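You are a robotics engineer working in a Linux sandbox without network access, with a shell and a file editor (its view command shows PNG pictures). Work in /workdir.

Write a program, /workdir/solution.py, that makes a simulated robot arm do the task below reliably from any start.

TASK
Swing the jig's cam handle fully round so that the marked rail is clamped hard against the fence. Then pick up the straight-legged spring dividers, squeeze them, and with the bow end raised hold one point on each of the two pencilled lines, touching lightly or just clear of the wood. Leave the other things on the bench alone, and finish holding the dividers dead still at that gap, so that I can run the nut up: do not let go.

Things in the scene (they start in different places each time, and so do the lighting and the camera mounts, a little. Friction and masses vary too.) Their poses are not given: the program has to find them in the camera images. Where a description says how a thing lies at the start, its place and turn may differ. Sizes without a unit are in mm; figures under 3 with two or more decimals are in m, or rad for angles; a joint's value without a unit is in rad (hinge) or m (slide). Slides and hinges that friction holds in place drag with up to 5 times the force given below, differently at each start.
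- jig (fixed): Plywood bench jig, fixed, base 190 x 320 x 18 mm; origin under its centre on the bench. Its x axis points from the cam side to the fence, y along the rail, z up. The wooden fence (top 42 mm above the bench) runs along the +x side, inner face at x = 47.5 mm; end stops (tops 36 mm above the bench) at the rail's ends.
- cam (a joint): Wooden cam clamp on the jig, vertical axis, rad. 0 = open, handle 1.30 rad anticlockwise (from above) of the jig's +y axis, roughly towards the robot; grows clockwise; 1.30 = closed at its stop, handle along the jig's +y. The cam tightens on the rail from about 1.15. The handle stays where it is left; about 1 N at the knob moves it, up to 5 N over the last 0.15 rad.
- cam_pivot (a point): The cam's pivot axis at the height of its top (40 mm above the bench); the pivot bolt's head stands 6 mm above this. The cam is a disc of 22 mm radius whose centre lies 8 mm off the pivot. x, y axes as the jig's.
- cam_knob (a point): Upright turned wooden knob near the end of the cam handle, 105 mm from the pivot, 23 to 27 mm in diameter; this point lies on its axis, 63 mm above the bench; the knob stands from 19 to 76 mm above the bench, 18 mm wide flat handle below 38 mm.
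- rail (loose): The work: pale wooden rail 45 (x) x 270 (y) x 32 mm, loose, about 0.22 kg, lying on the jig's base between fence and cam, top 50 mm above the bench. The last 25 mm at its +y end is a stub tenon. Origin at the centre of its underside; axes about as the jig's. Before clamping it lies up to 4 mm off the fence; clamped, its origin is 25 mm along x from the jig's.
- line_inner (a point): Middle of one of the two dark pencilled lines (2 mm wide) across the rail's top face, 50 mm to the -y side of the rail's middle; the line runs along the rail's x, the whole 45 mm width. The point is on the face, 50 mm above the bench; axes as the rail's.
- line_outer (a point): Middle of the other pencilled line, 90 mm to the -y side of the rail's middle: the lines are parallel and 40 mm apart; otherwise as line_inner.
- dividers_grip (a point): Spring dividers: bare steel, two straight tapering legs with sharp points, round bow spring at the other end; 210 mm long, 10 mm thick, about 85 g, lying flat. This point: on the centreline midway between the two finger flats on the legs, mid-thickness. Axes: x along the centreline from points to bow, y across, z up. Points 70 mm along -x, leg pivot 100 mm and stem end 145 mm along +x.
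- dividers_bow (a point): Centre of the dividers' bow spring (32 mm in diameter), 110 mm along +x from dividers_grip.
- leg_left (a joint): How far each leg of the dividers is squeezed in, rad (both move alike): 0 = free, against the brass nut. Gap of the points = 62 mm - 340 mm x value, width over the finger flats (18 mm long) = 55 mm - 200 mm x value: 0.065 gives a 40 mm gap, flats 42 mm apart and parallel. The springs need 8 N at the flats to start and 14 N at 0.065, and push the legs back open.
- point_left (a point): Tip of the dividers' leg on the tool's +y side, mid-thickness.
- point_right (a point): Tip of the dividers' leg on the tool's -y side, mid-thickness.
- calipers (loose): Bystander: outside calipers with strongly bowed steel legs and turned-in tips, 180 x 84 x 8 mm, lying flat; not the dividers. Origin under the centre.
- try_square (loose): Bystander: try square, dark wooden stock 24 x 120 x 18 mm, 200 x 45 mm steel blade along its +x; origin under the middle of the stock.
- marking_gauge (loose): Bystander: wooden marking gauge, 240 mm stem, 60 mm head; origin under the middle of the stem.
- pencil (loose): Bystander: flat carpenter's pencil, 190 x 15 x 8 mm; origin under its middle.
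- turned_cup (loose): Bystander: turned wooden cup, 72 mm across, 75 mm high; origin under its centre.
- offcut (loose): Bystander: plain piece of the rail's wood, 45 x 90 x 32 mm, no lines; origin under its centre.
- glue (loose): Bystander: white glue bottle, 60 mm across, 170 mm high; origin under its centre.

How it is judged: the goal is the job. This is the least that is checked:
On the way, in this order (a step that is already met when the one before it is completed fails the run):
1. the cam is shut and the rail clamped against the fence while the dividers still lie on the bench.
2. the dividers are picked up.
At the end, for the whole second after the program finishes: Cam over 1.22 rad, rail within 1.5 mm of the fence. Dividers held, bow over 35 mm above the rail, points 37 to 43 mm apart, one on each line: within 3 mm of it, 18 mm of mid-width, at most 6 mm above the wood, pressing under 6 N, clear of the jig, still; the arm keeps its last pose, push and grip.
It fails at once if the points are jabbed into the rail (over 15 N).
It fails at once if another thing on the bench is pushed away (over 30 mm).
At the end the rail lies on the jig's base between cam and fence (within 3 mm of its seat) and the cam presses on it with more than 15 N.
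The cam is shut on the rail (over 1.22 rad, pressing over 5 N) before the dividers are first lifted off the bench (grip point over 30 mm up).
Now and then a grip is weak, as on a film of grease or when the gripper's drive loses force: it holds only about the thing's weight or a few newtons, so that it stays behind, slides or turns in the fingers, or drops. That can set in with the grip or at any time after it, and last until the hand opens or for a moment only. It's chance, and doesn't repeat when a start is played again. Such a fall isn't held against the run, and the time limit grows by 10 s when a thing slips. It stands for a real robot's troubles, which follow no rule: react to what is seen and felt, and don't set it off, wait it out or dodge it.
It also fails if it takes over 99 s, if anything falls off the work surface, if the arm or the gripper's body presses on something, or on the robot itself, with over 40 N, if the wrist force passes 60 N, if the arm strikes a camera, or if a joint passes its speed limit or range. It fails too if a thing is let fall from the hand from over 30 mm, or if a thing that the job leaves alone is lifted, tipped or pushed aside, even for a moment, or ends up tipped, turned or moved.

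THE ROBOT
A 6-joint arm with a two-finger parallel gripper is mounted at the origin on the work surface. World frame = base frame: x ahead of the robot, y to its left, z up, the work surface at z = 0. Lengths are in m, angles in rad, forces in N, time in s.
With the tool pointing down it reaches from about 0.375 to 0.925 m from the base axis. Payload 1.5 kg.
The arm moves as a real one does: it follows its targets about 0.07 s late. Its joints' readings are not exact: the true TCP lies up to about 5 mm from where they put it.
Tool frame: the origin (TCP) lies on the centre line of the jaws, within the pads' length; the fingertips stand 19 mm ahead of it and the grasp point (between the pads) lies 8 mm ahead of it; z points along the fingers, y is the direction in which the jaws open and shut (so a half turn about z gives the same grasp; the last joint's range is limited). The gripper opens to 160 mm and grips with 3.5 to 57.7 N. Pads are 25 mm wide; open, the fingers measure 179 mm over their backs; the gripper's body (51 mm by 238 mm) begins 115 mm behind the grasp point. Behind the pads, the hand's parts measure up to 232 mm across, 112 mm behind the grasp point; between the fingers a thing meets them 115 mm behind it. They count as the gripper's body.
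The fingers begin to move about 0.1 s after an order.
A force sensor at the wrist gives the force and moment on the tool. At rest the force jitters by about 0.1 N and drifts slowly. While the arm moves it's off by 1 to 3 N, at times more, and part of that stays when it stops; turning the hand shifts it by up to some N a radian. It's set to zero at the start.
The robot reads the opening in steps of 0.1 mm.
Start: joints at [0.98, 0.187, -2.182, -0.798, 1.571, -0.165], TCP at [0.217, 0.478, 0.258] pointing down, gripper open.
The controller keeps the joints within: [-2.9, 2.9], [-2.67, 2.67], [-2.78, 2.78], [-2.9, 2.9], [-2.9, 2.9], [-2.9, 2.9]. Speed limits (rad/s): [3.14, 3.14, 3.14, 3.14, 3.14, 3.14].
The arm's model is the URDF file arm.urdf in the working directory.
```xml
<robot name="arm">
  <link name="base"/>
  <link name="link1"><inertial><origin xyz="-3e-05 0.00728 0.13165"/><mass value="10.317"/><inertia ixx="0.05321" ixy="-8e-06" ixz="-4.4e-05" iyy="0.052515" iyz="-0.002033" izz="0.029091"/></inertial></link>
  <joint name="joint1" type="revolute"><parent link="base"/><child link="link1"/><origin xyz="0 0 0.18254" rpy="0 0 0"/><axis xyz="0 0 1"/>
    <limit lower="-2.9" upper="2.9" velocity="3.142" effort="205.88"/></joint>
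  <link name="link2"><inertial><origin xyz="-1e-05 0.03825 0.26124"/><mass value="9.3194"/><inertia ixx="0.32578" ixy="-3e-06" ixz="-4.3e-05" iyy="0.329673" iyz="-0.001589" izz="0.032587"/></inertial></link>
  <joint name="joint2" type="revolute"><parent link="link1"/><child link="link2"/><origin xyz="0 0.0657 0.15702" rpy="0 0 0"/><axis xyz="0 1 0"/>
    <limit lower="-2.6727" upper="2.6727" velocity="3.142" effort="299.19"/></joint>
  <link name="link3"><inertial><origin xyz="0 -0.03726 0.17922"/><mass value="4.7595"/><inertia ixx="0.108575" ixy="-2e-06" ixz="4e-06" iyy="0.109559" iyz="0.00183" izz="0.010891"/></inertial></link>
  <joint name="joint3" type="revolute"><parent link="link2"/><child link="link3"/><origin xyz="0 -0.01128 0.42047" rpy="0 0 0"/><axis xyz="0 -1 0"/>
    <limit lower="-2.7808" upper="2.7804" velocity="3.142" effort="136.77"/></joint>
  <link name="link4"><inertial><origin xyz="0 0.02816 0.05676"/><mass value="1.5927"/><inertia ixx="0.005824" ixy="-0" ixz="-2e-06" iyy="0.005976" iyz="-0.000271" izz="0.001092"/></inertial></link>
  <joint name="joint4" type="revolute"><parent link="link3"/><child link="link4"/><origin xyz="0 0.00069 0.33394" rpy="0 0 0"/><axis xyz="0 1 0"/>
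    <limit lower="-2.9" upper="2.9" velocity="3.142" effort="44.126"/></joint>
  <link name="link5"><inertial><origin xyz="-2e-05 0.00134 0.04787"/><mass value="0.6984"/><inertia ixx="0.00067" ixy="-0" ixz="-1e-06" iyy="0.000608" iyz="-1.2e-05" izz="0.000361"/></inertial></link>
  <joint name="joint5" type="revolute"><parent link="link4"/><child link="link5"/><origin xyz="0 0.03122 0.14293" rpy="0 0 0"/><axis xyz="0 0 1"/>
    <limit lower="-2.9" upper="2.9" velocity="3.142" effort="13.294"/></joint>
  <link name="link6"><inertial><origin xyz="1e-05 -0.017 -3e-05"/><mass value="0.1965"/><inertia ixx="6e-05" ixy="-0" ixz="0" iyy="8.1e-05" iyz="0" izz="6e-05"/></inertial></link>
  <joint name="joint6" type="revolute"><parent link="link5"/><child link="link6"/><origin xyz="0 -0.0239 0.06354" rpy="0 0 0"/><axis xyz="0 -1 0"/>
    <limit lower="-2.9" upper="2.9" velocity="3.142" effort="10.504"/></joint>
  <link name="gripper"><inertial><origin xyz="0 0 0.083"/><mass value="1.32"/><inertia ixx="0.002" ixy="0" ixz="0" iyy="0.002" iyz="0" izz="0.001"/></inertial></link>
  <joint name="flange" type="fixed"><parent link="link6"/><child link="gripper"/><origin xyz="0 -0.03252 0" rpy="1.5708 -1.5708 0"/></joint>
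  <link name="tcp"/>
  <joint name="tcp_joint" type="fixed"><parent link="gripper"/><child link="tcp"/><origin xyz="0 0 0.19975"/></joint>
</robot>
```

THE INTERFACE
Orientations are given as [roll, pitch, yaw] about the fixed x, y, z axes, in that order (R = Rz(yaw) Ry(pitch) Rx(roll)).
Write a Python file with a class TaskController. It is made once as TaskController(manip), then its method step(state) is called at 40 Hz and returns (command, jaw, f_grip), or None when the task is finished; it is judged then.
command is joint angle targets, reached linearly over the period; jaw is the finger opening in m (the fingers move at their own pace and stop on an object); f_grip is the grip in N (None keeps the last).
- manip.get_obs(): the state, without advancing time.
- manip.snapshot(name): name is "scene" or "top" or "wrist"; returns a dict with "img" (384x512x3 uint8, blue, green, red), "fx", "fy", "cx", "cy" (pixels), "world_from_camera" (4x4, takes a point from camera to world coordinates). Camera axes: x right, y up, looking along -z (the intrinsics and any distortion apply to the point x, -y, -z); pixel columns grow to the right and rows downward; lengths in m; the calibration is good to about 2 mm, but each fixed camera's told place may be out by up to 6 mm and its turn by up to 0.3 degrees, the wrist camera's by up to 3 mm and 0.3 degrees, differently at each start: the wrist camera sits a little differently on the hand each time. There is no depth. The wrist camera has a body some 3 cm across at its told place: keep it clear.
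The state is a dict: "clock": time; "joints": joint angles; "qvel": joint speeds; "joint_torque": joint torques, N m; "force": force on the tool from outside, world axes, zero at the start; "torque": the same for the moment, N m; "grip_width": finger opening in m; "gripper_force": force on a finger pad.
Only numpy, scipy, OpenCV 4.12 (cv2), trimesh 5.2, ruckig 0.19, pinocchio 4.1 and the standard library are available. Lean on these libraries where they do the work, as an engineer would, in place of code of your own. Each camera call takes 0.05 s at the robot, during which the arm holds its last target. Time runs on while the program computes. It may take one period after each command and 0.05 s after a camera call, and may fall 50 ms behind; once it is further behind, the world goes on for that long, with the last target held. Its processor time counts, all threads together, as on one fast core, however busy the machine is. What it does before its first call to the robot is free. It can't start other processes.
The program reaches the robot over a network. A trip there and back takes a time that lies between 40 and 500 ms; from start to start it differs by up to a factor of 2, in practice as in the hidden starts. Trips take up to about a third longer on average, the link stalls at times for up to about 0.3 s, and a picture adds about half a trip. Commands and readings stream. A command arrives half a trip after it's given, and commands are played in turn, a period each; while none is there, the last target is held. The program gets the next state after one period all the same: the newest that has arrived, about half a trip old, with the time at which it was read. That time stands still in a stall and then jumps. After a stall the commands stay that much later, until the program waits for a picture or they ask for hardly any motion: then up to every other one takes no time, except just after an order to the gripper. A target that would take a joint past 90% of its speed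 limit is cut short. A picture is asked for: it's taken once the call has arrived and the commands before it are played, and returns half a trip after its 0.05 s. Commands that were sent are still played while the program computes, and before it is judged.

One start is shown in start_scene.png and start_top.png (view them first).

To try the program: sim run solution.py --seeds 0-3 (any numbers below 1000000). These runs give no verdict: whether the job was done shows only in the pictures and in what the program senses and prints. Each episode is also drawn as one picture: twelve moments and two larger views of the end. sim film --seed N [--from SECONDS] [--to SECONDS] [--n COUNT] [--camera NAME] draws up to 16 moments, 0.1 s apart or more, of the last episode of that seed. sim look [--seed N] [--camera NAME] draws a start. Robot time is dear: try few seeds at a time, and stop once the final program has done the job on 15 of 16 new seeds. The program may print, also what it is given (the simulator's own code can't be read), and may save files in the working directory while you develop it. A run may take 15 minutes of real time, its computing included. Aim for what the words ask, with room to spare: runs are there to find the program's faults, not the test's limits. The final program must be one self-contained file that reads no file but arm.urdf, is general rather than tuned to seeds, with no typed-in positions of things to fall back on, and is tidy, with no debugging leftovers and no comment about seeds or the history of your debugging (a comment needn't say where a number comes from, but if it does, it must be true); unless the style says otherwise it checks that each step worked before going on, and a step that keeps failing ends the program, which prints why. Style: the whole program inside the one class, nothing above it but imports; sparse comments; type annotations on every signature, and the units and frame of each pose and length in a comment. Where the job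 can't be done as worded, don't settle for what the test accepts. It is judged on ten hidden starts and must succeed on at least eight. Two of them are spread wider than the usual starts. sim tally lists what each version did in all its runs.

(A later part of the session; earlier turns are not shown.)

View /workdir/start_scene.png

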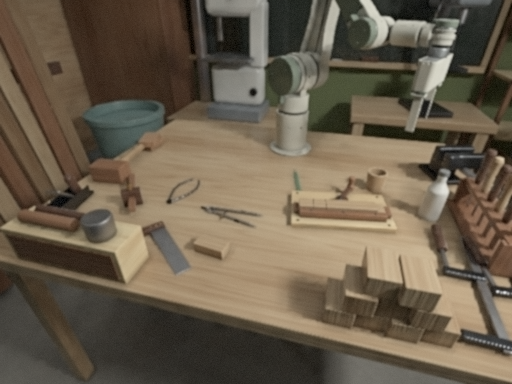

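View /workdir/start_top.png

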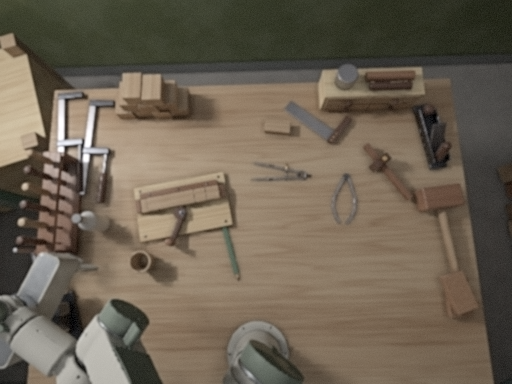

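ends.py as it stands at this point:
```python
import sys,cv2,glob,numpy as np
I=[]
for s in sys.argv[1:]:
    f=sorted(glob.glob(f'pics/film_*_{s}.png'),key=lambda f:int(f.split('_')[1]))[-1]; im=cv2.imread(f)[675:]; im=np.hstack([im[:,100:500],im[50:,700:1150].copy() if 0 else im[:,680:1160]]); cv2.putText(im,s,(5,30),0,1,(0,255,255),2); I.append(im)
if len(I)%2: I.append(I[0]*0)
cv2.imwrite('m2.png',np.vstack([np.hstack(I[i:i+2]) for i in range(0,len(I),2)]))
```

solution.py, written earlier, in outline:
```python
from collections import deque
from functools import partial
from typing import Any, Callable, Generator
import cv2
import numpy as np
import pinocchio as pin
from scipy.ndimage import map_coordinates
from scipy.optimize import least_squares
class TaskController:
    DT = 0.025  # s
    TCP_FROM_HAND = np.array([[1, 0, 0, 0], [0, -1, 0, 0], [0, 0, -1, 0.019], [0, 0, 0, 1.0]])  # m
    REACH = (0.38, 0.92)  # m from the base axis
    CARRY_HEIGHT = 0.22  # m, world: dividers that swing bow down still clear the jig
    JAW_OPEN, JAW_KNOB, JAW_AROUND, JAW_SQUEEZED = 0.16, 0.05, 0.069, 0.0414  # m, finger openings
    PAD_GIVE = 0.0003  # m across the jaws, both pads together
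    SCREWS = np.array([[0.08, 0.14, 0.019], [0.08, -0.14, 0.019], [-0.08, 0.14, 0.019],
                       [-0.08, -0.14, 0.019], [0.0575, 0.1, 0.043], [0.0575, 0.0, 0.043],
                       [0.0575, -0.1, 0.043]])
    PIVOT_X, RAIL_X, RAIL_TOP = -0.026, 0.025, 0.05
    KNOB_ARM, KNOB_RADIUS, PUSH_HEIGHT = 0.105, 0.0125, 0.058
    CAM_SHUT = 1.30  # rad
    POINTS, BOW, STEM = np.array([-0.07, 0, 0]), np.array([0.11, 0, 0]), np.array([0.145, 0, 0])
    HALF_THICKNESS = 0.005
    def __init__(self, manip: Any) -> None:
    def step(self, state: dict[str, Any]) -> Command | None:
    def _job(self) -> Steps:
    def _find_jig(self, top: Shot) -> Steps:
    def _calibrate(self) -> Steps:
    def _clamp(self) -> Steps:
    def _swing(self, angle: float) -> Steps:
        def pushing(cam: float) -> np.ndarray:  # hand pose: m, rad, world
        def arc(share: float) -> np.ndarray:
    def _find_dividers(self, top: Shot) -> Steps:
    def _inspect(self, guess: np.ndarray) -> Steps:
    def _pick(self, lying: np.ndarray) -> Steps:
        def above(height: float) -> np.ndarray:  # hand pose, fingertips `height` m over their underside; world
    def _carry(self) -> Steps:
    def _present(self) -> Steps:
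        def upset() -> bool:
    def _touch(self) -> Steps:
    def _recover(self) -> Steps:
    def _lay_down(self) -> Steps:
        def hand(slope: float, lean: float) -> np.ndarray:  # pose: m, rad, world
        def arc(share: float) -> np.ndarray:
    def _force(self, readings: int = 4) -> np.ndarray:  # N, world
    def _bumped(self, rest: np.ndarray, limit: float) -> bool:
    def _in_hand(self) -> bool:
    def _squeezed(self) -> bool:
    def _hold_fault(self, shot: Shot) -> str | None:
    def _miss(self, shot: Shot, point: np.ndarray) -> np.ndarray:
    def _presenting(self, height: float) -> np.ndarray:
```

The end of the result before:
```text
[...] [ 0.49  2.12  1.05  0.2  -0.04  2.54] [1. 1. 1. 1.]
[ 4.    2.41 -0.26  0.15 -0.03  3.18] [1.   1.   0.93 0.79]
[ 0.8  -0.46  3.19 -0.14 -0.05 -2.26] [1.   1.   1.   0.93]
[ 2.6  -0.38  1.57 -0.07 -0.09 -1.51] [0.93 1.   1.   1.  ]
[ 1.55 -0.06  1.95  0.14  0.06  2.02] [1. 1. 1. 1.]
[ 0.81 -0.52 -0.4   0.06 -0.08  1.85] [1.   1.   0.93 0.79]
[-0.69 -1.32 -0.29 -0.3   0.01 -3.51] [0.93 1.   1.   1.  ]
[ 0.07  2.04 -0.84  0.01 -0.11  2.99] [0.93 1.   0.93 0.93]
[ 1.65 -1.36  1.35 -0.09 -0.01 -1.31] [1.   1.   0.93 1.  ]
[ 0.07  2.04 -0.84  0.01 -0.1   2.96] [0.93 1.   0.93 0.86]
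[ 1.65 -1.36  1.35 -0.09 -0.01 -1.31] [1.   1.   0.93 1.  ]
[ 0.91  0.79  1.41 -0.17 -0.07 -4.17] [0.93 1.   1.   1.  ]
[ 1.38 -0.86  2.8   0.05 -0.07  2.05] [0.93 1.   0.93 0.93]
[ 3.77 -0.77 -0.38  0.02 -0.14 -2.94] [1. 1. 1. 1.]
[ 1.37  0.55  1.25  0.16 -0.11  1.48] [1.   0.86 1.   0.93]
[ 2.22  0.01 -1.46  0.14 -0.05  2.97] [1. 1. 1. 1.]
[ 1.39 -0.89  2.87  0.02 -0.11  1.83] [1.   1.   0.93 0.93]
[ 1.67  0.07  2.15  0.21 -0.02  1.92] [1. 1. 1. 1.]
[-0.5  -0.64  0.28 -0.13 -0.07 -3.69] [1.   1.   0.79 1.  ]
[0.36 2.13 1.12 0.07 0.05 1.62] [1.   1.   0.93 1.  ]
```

```bash
cd /workdir; sim run solution.py --seeds 300-307 | grep -v -E "drawn|printed"; python ends.py $(seq 300 307)
```

View /workdir/m2.png

```text
seed 300: ran (44.03 s, 0.33 s of it while the program computed)
  peaks (forces smoothed over 0.04 s; joint_speed as a share of its limit): {'wrist_N': 21.07, 'joint_speed': 0.59}
    Done: the rail is clamped and the dividers are held on the lines.
seed 301: ran (41.28 s, 0.39 s of it while the program computed)
  peaks (forces smoothed over 0.04 s; joint_speed as a share of its limit): {'wrist_N': 16.39, 'joint_speed': 0.61}
    Done: the rail is clamped and the dividers are held on the lines.
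seed 302: ran (40.74 s, 0.39 s of it while the program computed)
  peaks (forces smoothed over 0.04 s; joint_speed as a share of its limit): {'wrist_N': 16.07, 'joint_speed': 0.6}
    Done: the rail is clamped and the dividers are held on the lines.
seed 303: ran (47.01 s, 0.42 s of it while the program computed)
  peaks (forces smoothed over 0.04 s; joint_speed as a share of its limit): {'wrist_N': 17.31, 'joint_speed': 0.62}
    Done: the rail is clamped and the dividers are held on the lines.
seed 304: ran (45.1 s, 0.39 s of it while the program computed)
  peaks (forces smoothed over 0.04 s; joint_speed as a share of its limit): {'wrist_N': 20.93, 'joint_speed': 0.68}
    Done: the rail is clamped and the dividers are held on the lines.
seed 305: ran (44.66 s, 0.49 s of it while the program computed)
  peaks (forces smoothed over 0.04 s; joint_speed as a share of its limit): {'wrist_N': 17.06, 'joint_speed': 0.59}
    Done: the rail is clamped and the dividers are held on the lines.
seed 306: ran (43.06 s, 0.36 s of it while the program computed)
  peaks (forces smoothed over 0.04 s; joint_speed as a share of its limit): {'wrist_N': 28.53, 'joint_speed': 0.59}
    Done: the rail is clamped and the dividers are held on the lines.
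seed 307: ran (42.56 s, 0.37 s of it while the program computed)
  peaks (forces smoothed over 0.04 s; joint_speed as a share of its limit): {'wrist_N': 20.32, 'joint_speed': 0.59}
    Done: the rail is clamped and the dividers are held on the lines.
8 run
```

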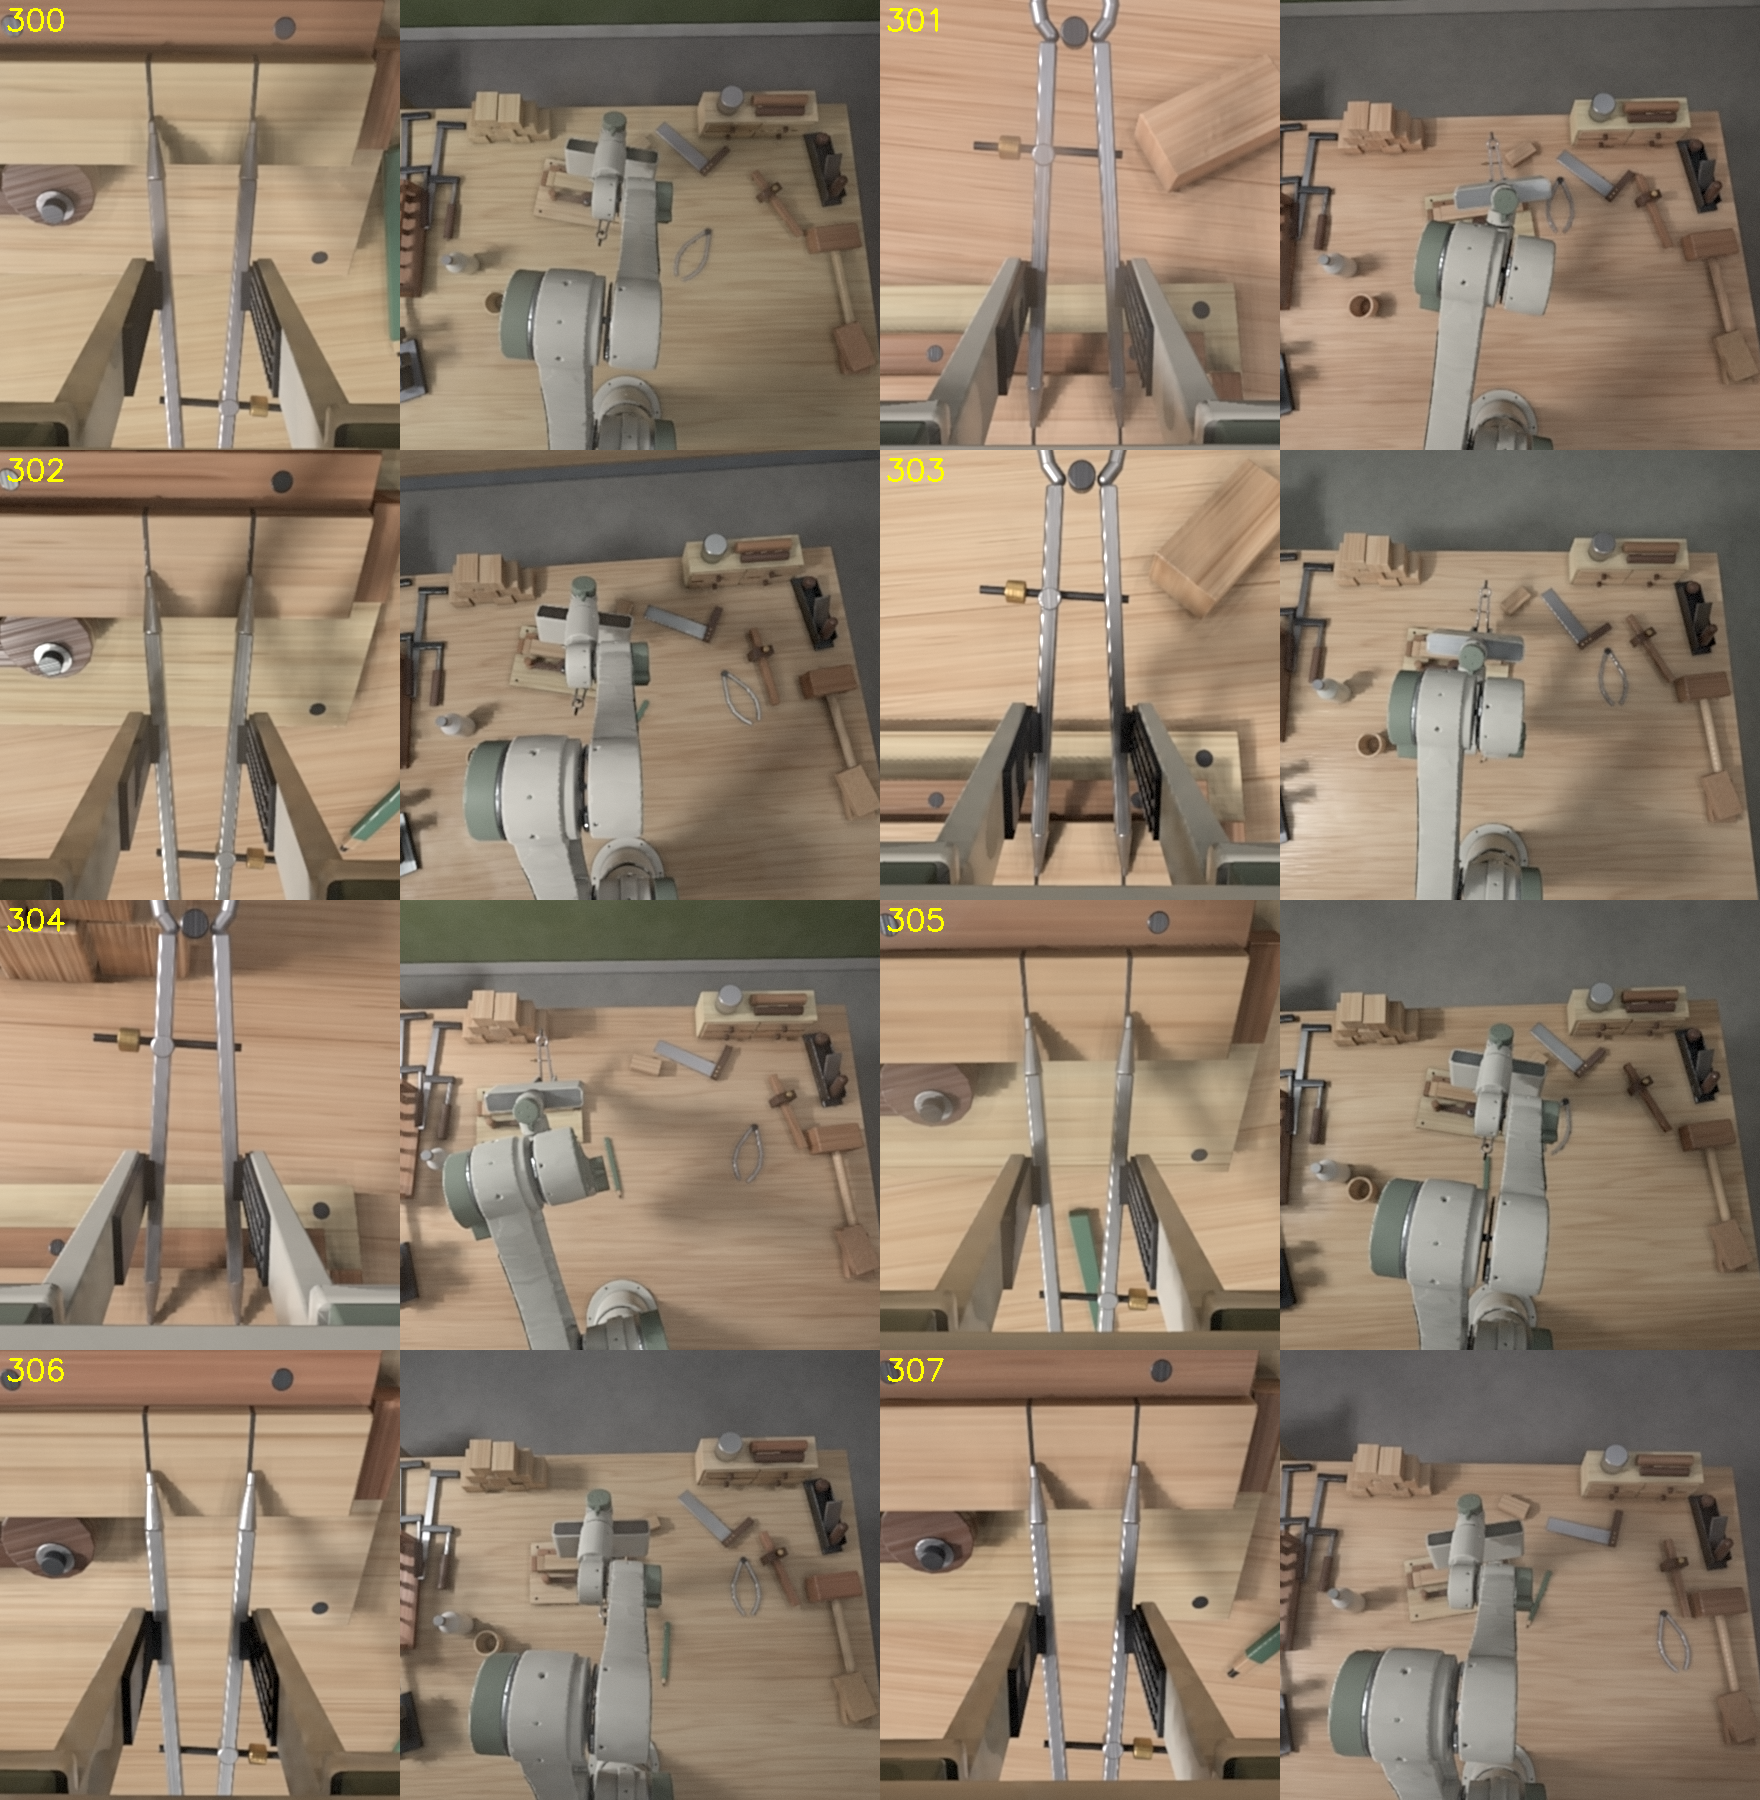

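```bash
cd /workdir; sim run solution.py --seeds 308-315 | grep -v -E "drawn|printed"; python ends.py $(seq 308 315); sim film --seed 304 --from 34 --to 45 --n 6 --camera wrist
```

View /workdir/m2.png

```text
seed 308: ran (43.52 s, 0.38 s of it while the program computed)
  peaks (forces smoothed over 0.04 s; joint_speed as a share of its limit): {'wrist_N': 24.46, 'joint_speed': 0.59}
    Done: the rail is clamped and the dividers are held on the lines.
seed 309: ran (42.06 s, 0.36 s of it while the program computed)
  peaks (forces smoothed over 0.04 s; joint_speed as a share of its limit): {'wrist_N': 21.2, 'joint_speed': 0.6}
    Done: the rail is clamped and the dividers are held on the lines.
seed 310: ran (43.73 s, 0.38 s of it while the program computed)
  peaks (forces smoothed over 0.04 s; joint_speed as a share of its limit): {'wrist_N': 22.69, 'joint_speed': 0.6}
    Done: the rail is clamped and the dividers are held on the lines.
seed 311: ran (41.89 s, 0.36 s of it while the program computed)
  peaks (forces smoothed over 0.04 s; joint_speed as a share of its limit): {'wrist_N': 22.53, 'joint_speed': 0.59}
    Done: the rail is clamped and the dividers are held on the lines.
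seed 312: ran (43.18 s, 0.38 s of it while the program computed)
  peaks (forces smoothed over 0.04 s; joint_speed as a share of its limit): {'wrist_N': 16.61, 'joint_speed': 0.6}
    Done: the rail is clamped and the dividers are held on the lines.
seed 313: ran (8.98 s, 0.07 s of it while the program computed)
  peaks (forces smoothed over 0.04 s; joint_speed as a share of its limit): {'wrist_N': 1.63, 'joint_speed': 0.28}
    Stopped: the cam handle was not found.
seed 314: ran (44.72 s, 0.6 s of it while the program computed)
  peaks (forces smoothed over 0.04 s; joint_speed as a share of its limit): {'wrist_N': 24.78, 'joint_speed': 0.59}
    Done: the rail is clamped and the dividers are held on the lines.
seed 315: ran (42.73 s, 0.43 s of it while the program computed)
  peaks (forces smoothed over 0.04 s; joint_speed as a share of its limit): {'wrist_N': 18.56, 'joint_speed': 0.73}
    Done: the rail is clamped and the dividers are held on the lines.
8 run
picture: /workdir/pics/part_2_304.png
```

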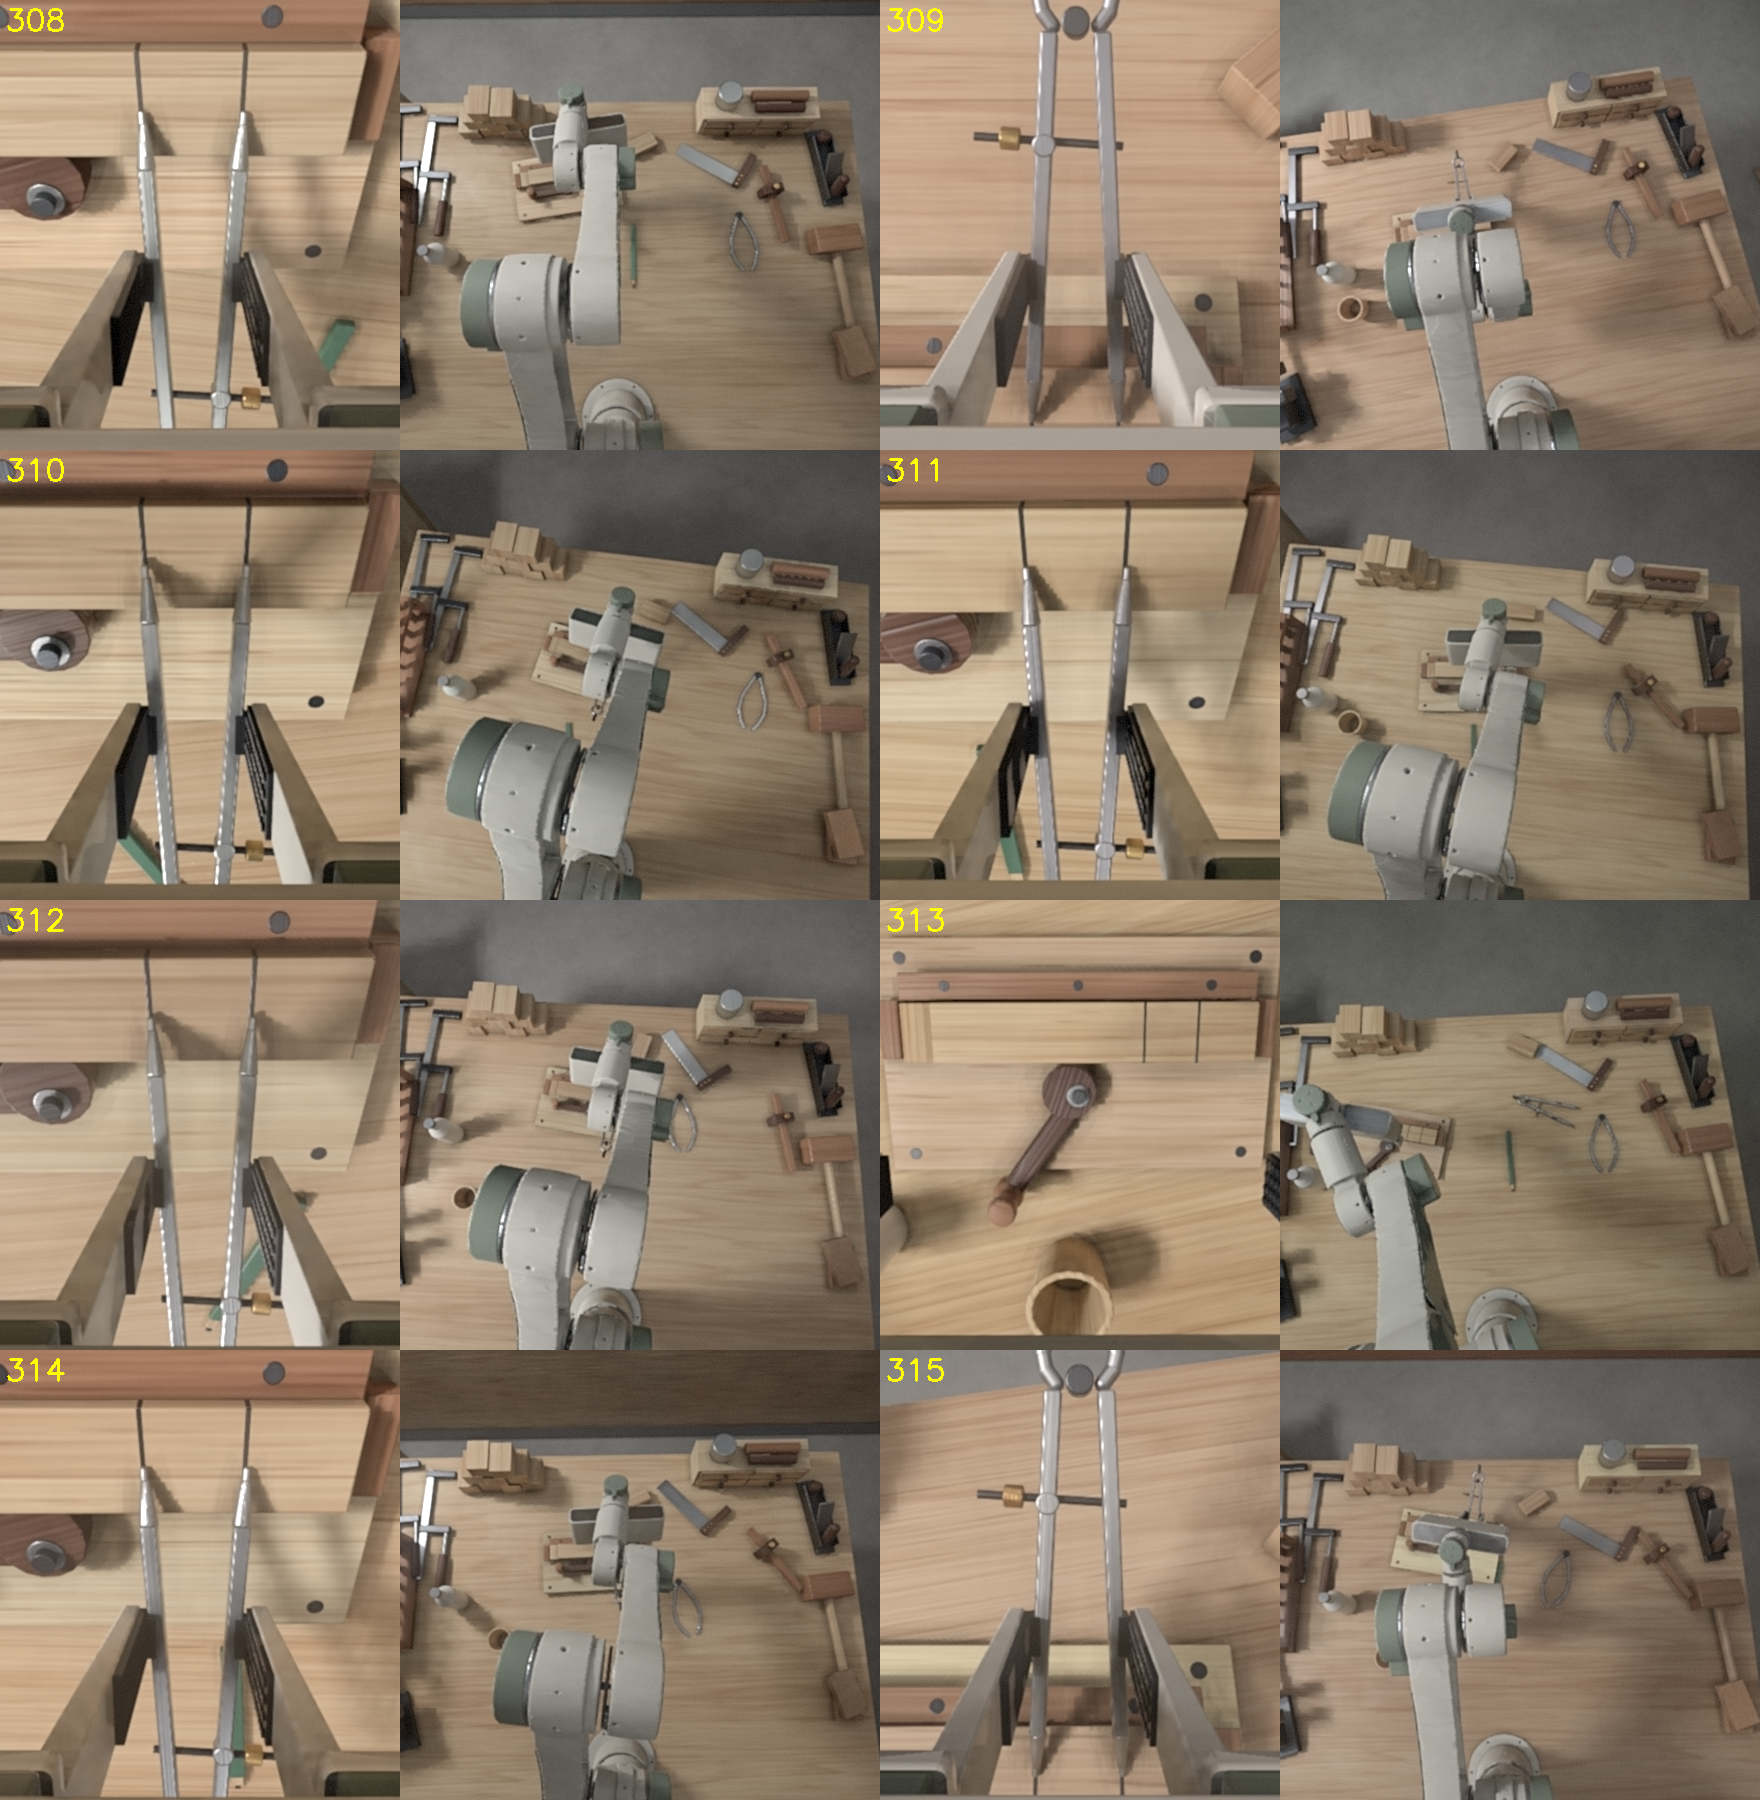

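```bash
cd /workdir; python - <<'E'
import cv2,glob,numpy as np
from solution import TaskController as TC
im=cv2.imread(glob.glob('pics/film_*_313.png')[0])[675:,:600]; s={'img':im}; TC._add_layers(s)
for n,(x,y) in (('handle',(262,245)),('plywood',(205,235)),('plywood',(340,235))): print(n,s['red'][y-3:y+4,x-3:x+4].mean().round(2),s['luma'][y-3:y+4,x-3:x+4].mean().round())
E
for s in 300 303 305 306 309 312; do sim film --seed $s --from 0 --to 41 --n 2 --camera top; done; sim tally | tail -15; python - <<'E'
import cv2,glob,numpy as np
I=[cv2.imread(glob.glob(f'/workdir/pics/part_*_{s}.png')[0]) for s in (300,303,305,306,309,312)]; print(I[0].shape)
cv2.imwrite('/workdir/m.png',np.vstack([np.hstack(I[i:i+2]) for i in (0,2,4)]))
E
```

View /workdir/pics/part_2_304.png

View /workdir/m.png

```text
handle 0.77 106.0
plywood 0.53 192.0
plywood 0.57 182.0
picture: /workdir/pics/part_3_300.png
picture: /workdir/pics/part_4_303.png
picture: /workdir/pics/part_5_305.png
picture: /workdir/pics/part_6_306.png
picture: /workdir/pics/part_7_309.png
picture: /workdir/pics/part_8_312.png
versions 1-3: 4 runs
version 4, dev.py: 3 runs, on seeds 1-3; peak wrist force 30 N, highest fall 0 mm, largest shift of a thing to be left alone 0 mm
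version 5, dev.py: 4 runs, on seeds 4-7; peak wrist force 21 N, highest fall 0 mm, largest shift of a thing to be left alone 0 mm
version 6, dev.py: 4 runs, on seeds 6,8-10; peak wrist force 23 N, highest fall 0 mm, largest shift of a thing to be left alone 0 mm
version 7, dev.py: 1 runs, on seeds 9; peak wrist force 22 N, highest fall 149 mm, largest shift of a thing to be left alone 29 mm
version 8, dev.py: 1 runs, on seeds 10; peak wrist force 19 N, highest fall 16 mm, largest shift of a thing to be left alone 0 mm
version 9, dev.py: 1 runs, on seeds 11; peak wrist force 24 N, highest fall 0 mm, largest shift of a thing to be left alone 0 mm
version 10, dev.py: 6 runs, on seeds 20-25; peak wrist force 23 N, highest fall 0 mm, largest shift of a thing to be left alone 0 mm
version 11, dev.py: 1 runs, on seeds 8; peak wrist force 23 N, highest fall 0 mm, largest shift of a thing to be left alone 0 mm
version 12, dev.py: 1 runs, on seeds 21; peak wrist force 17 N, highest fall 0 mm, largest shift of a thing to be left alone 0 mm
version 13, solution.py: 8 runs, on seeds 200-207; peak wrist force 28 N, highest fall 0 mm, largest shift of a thing to be left alone 0 mm
version 14, dev.py: 1 runs, on seeds 201; peak wrist force 17 N, highest fall 0 mm, largest shift of a thing to be left alone 0 mm
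version 15, solution.py as it stands: 16 runs, on seeds 300-315; peak wrist force 28 N, highest fall 0 mm, largest shift of a thing to be left alone 0 mm
(450, 1200, 3)
```

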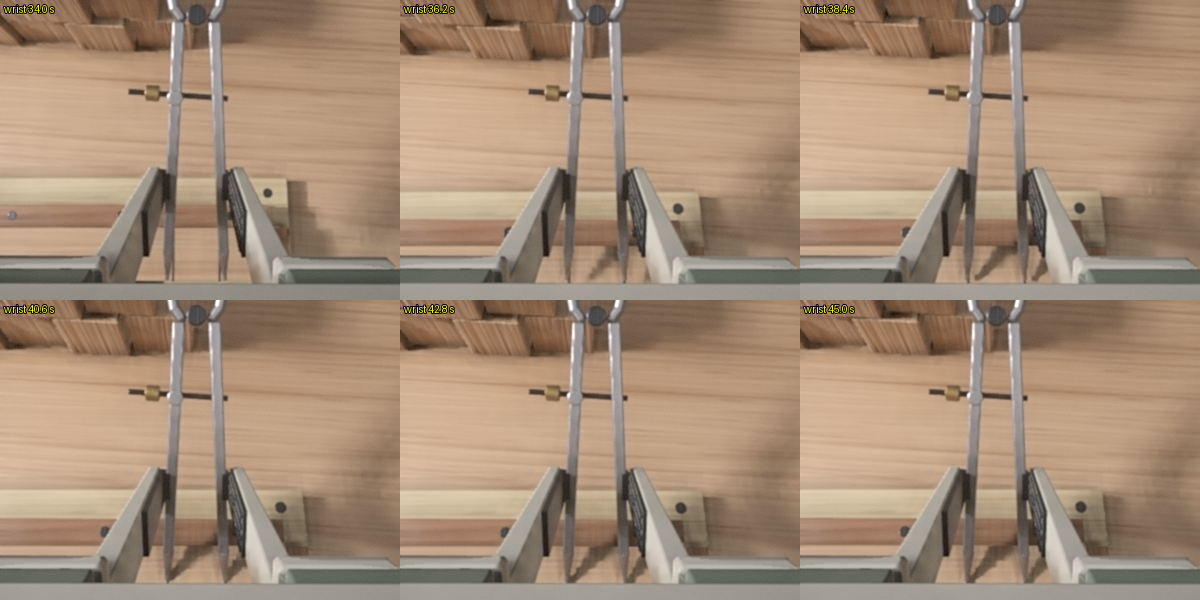

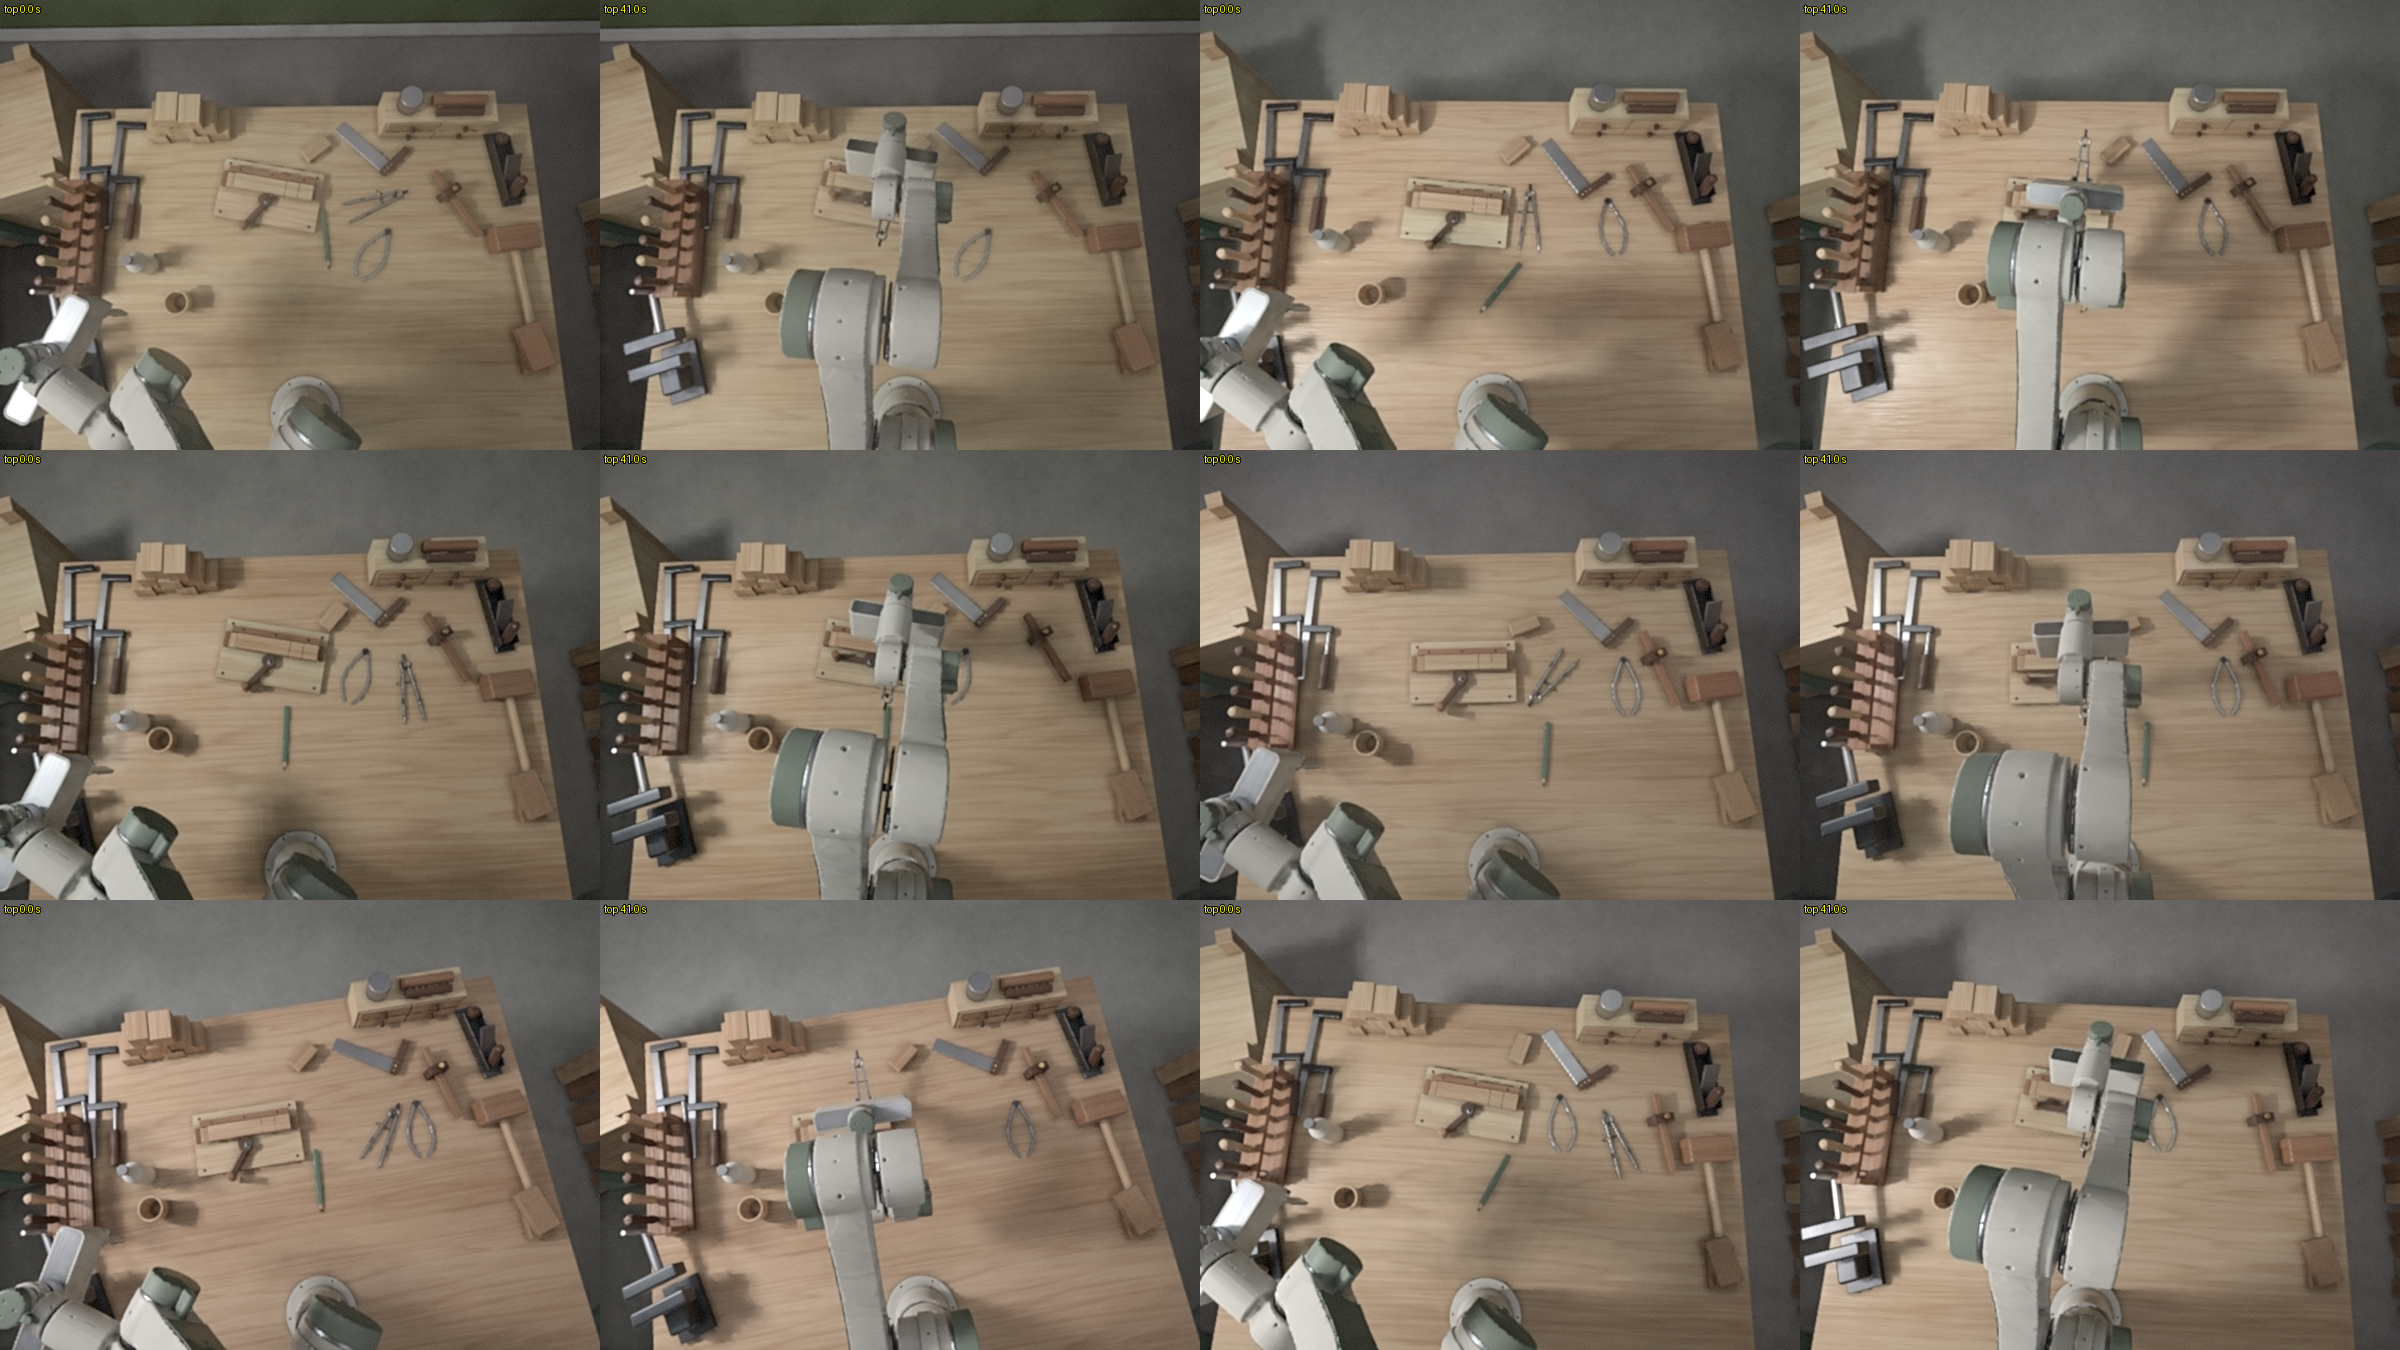

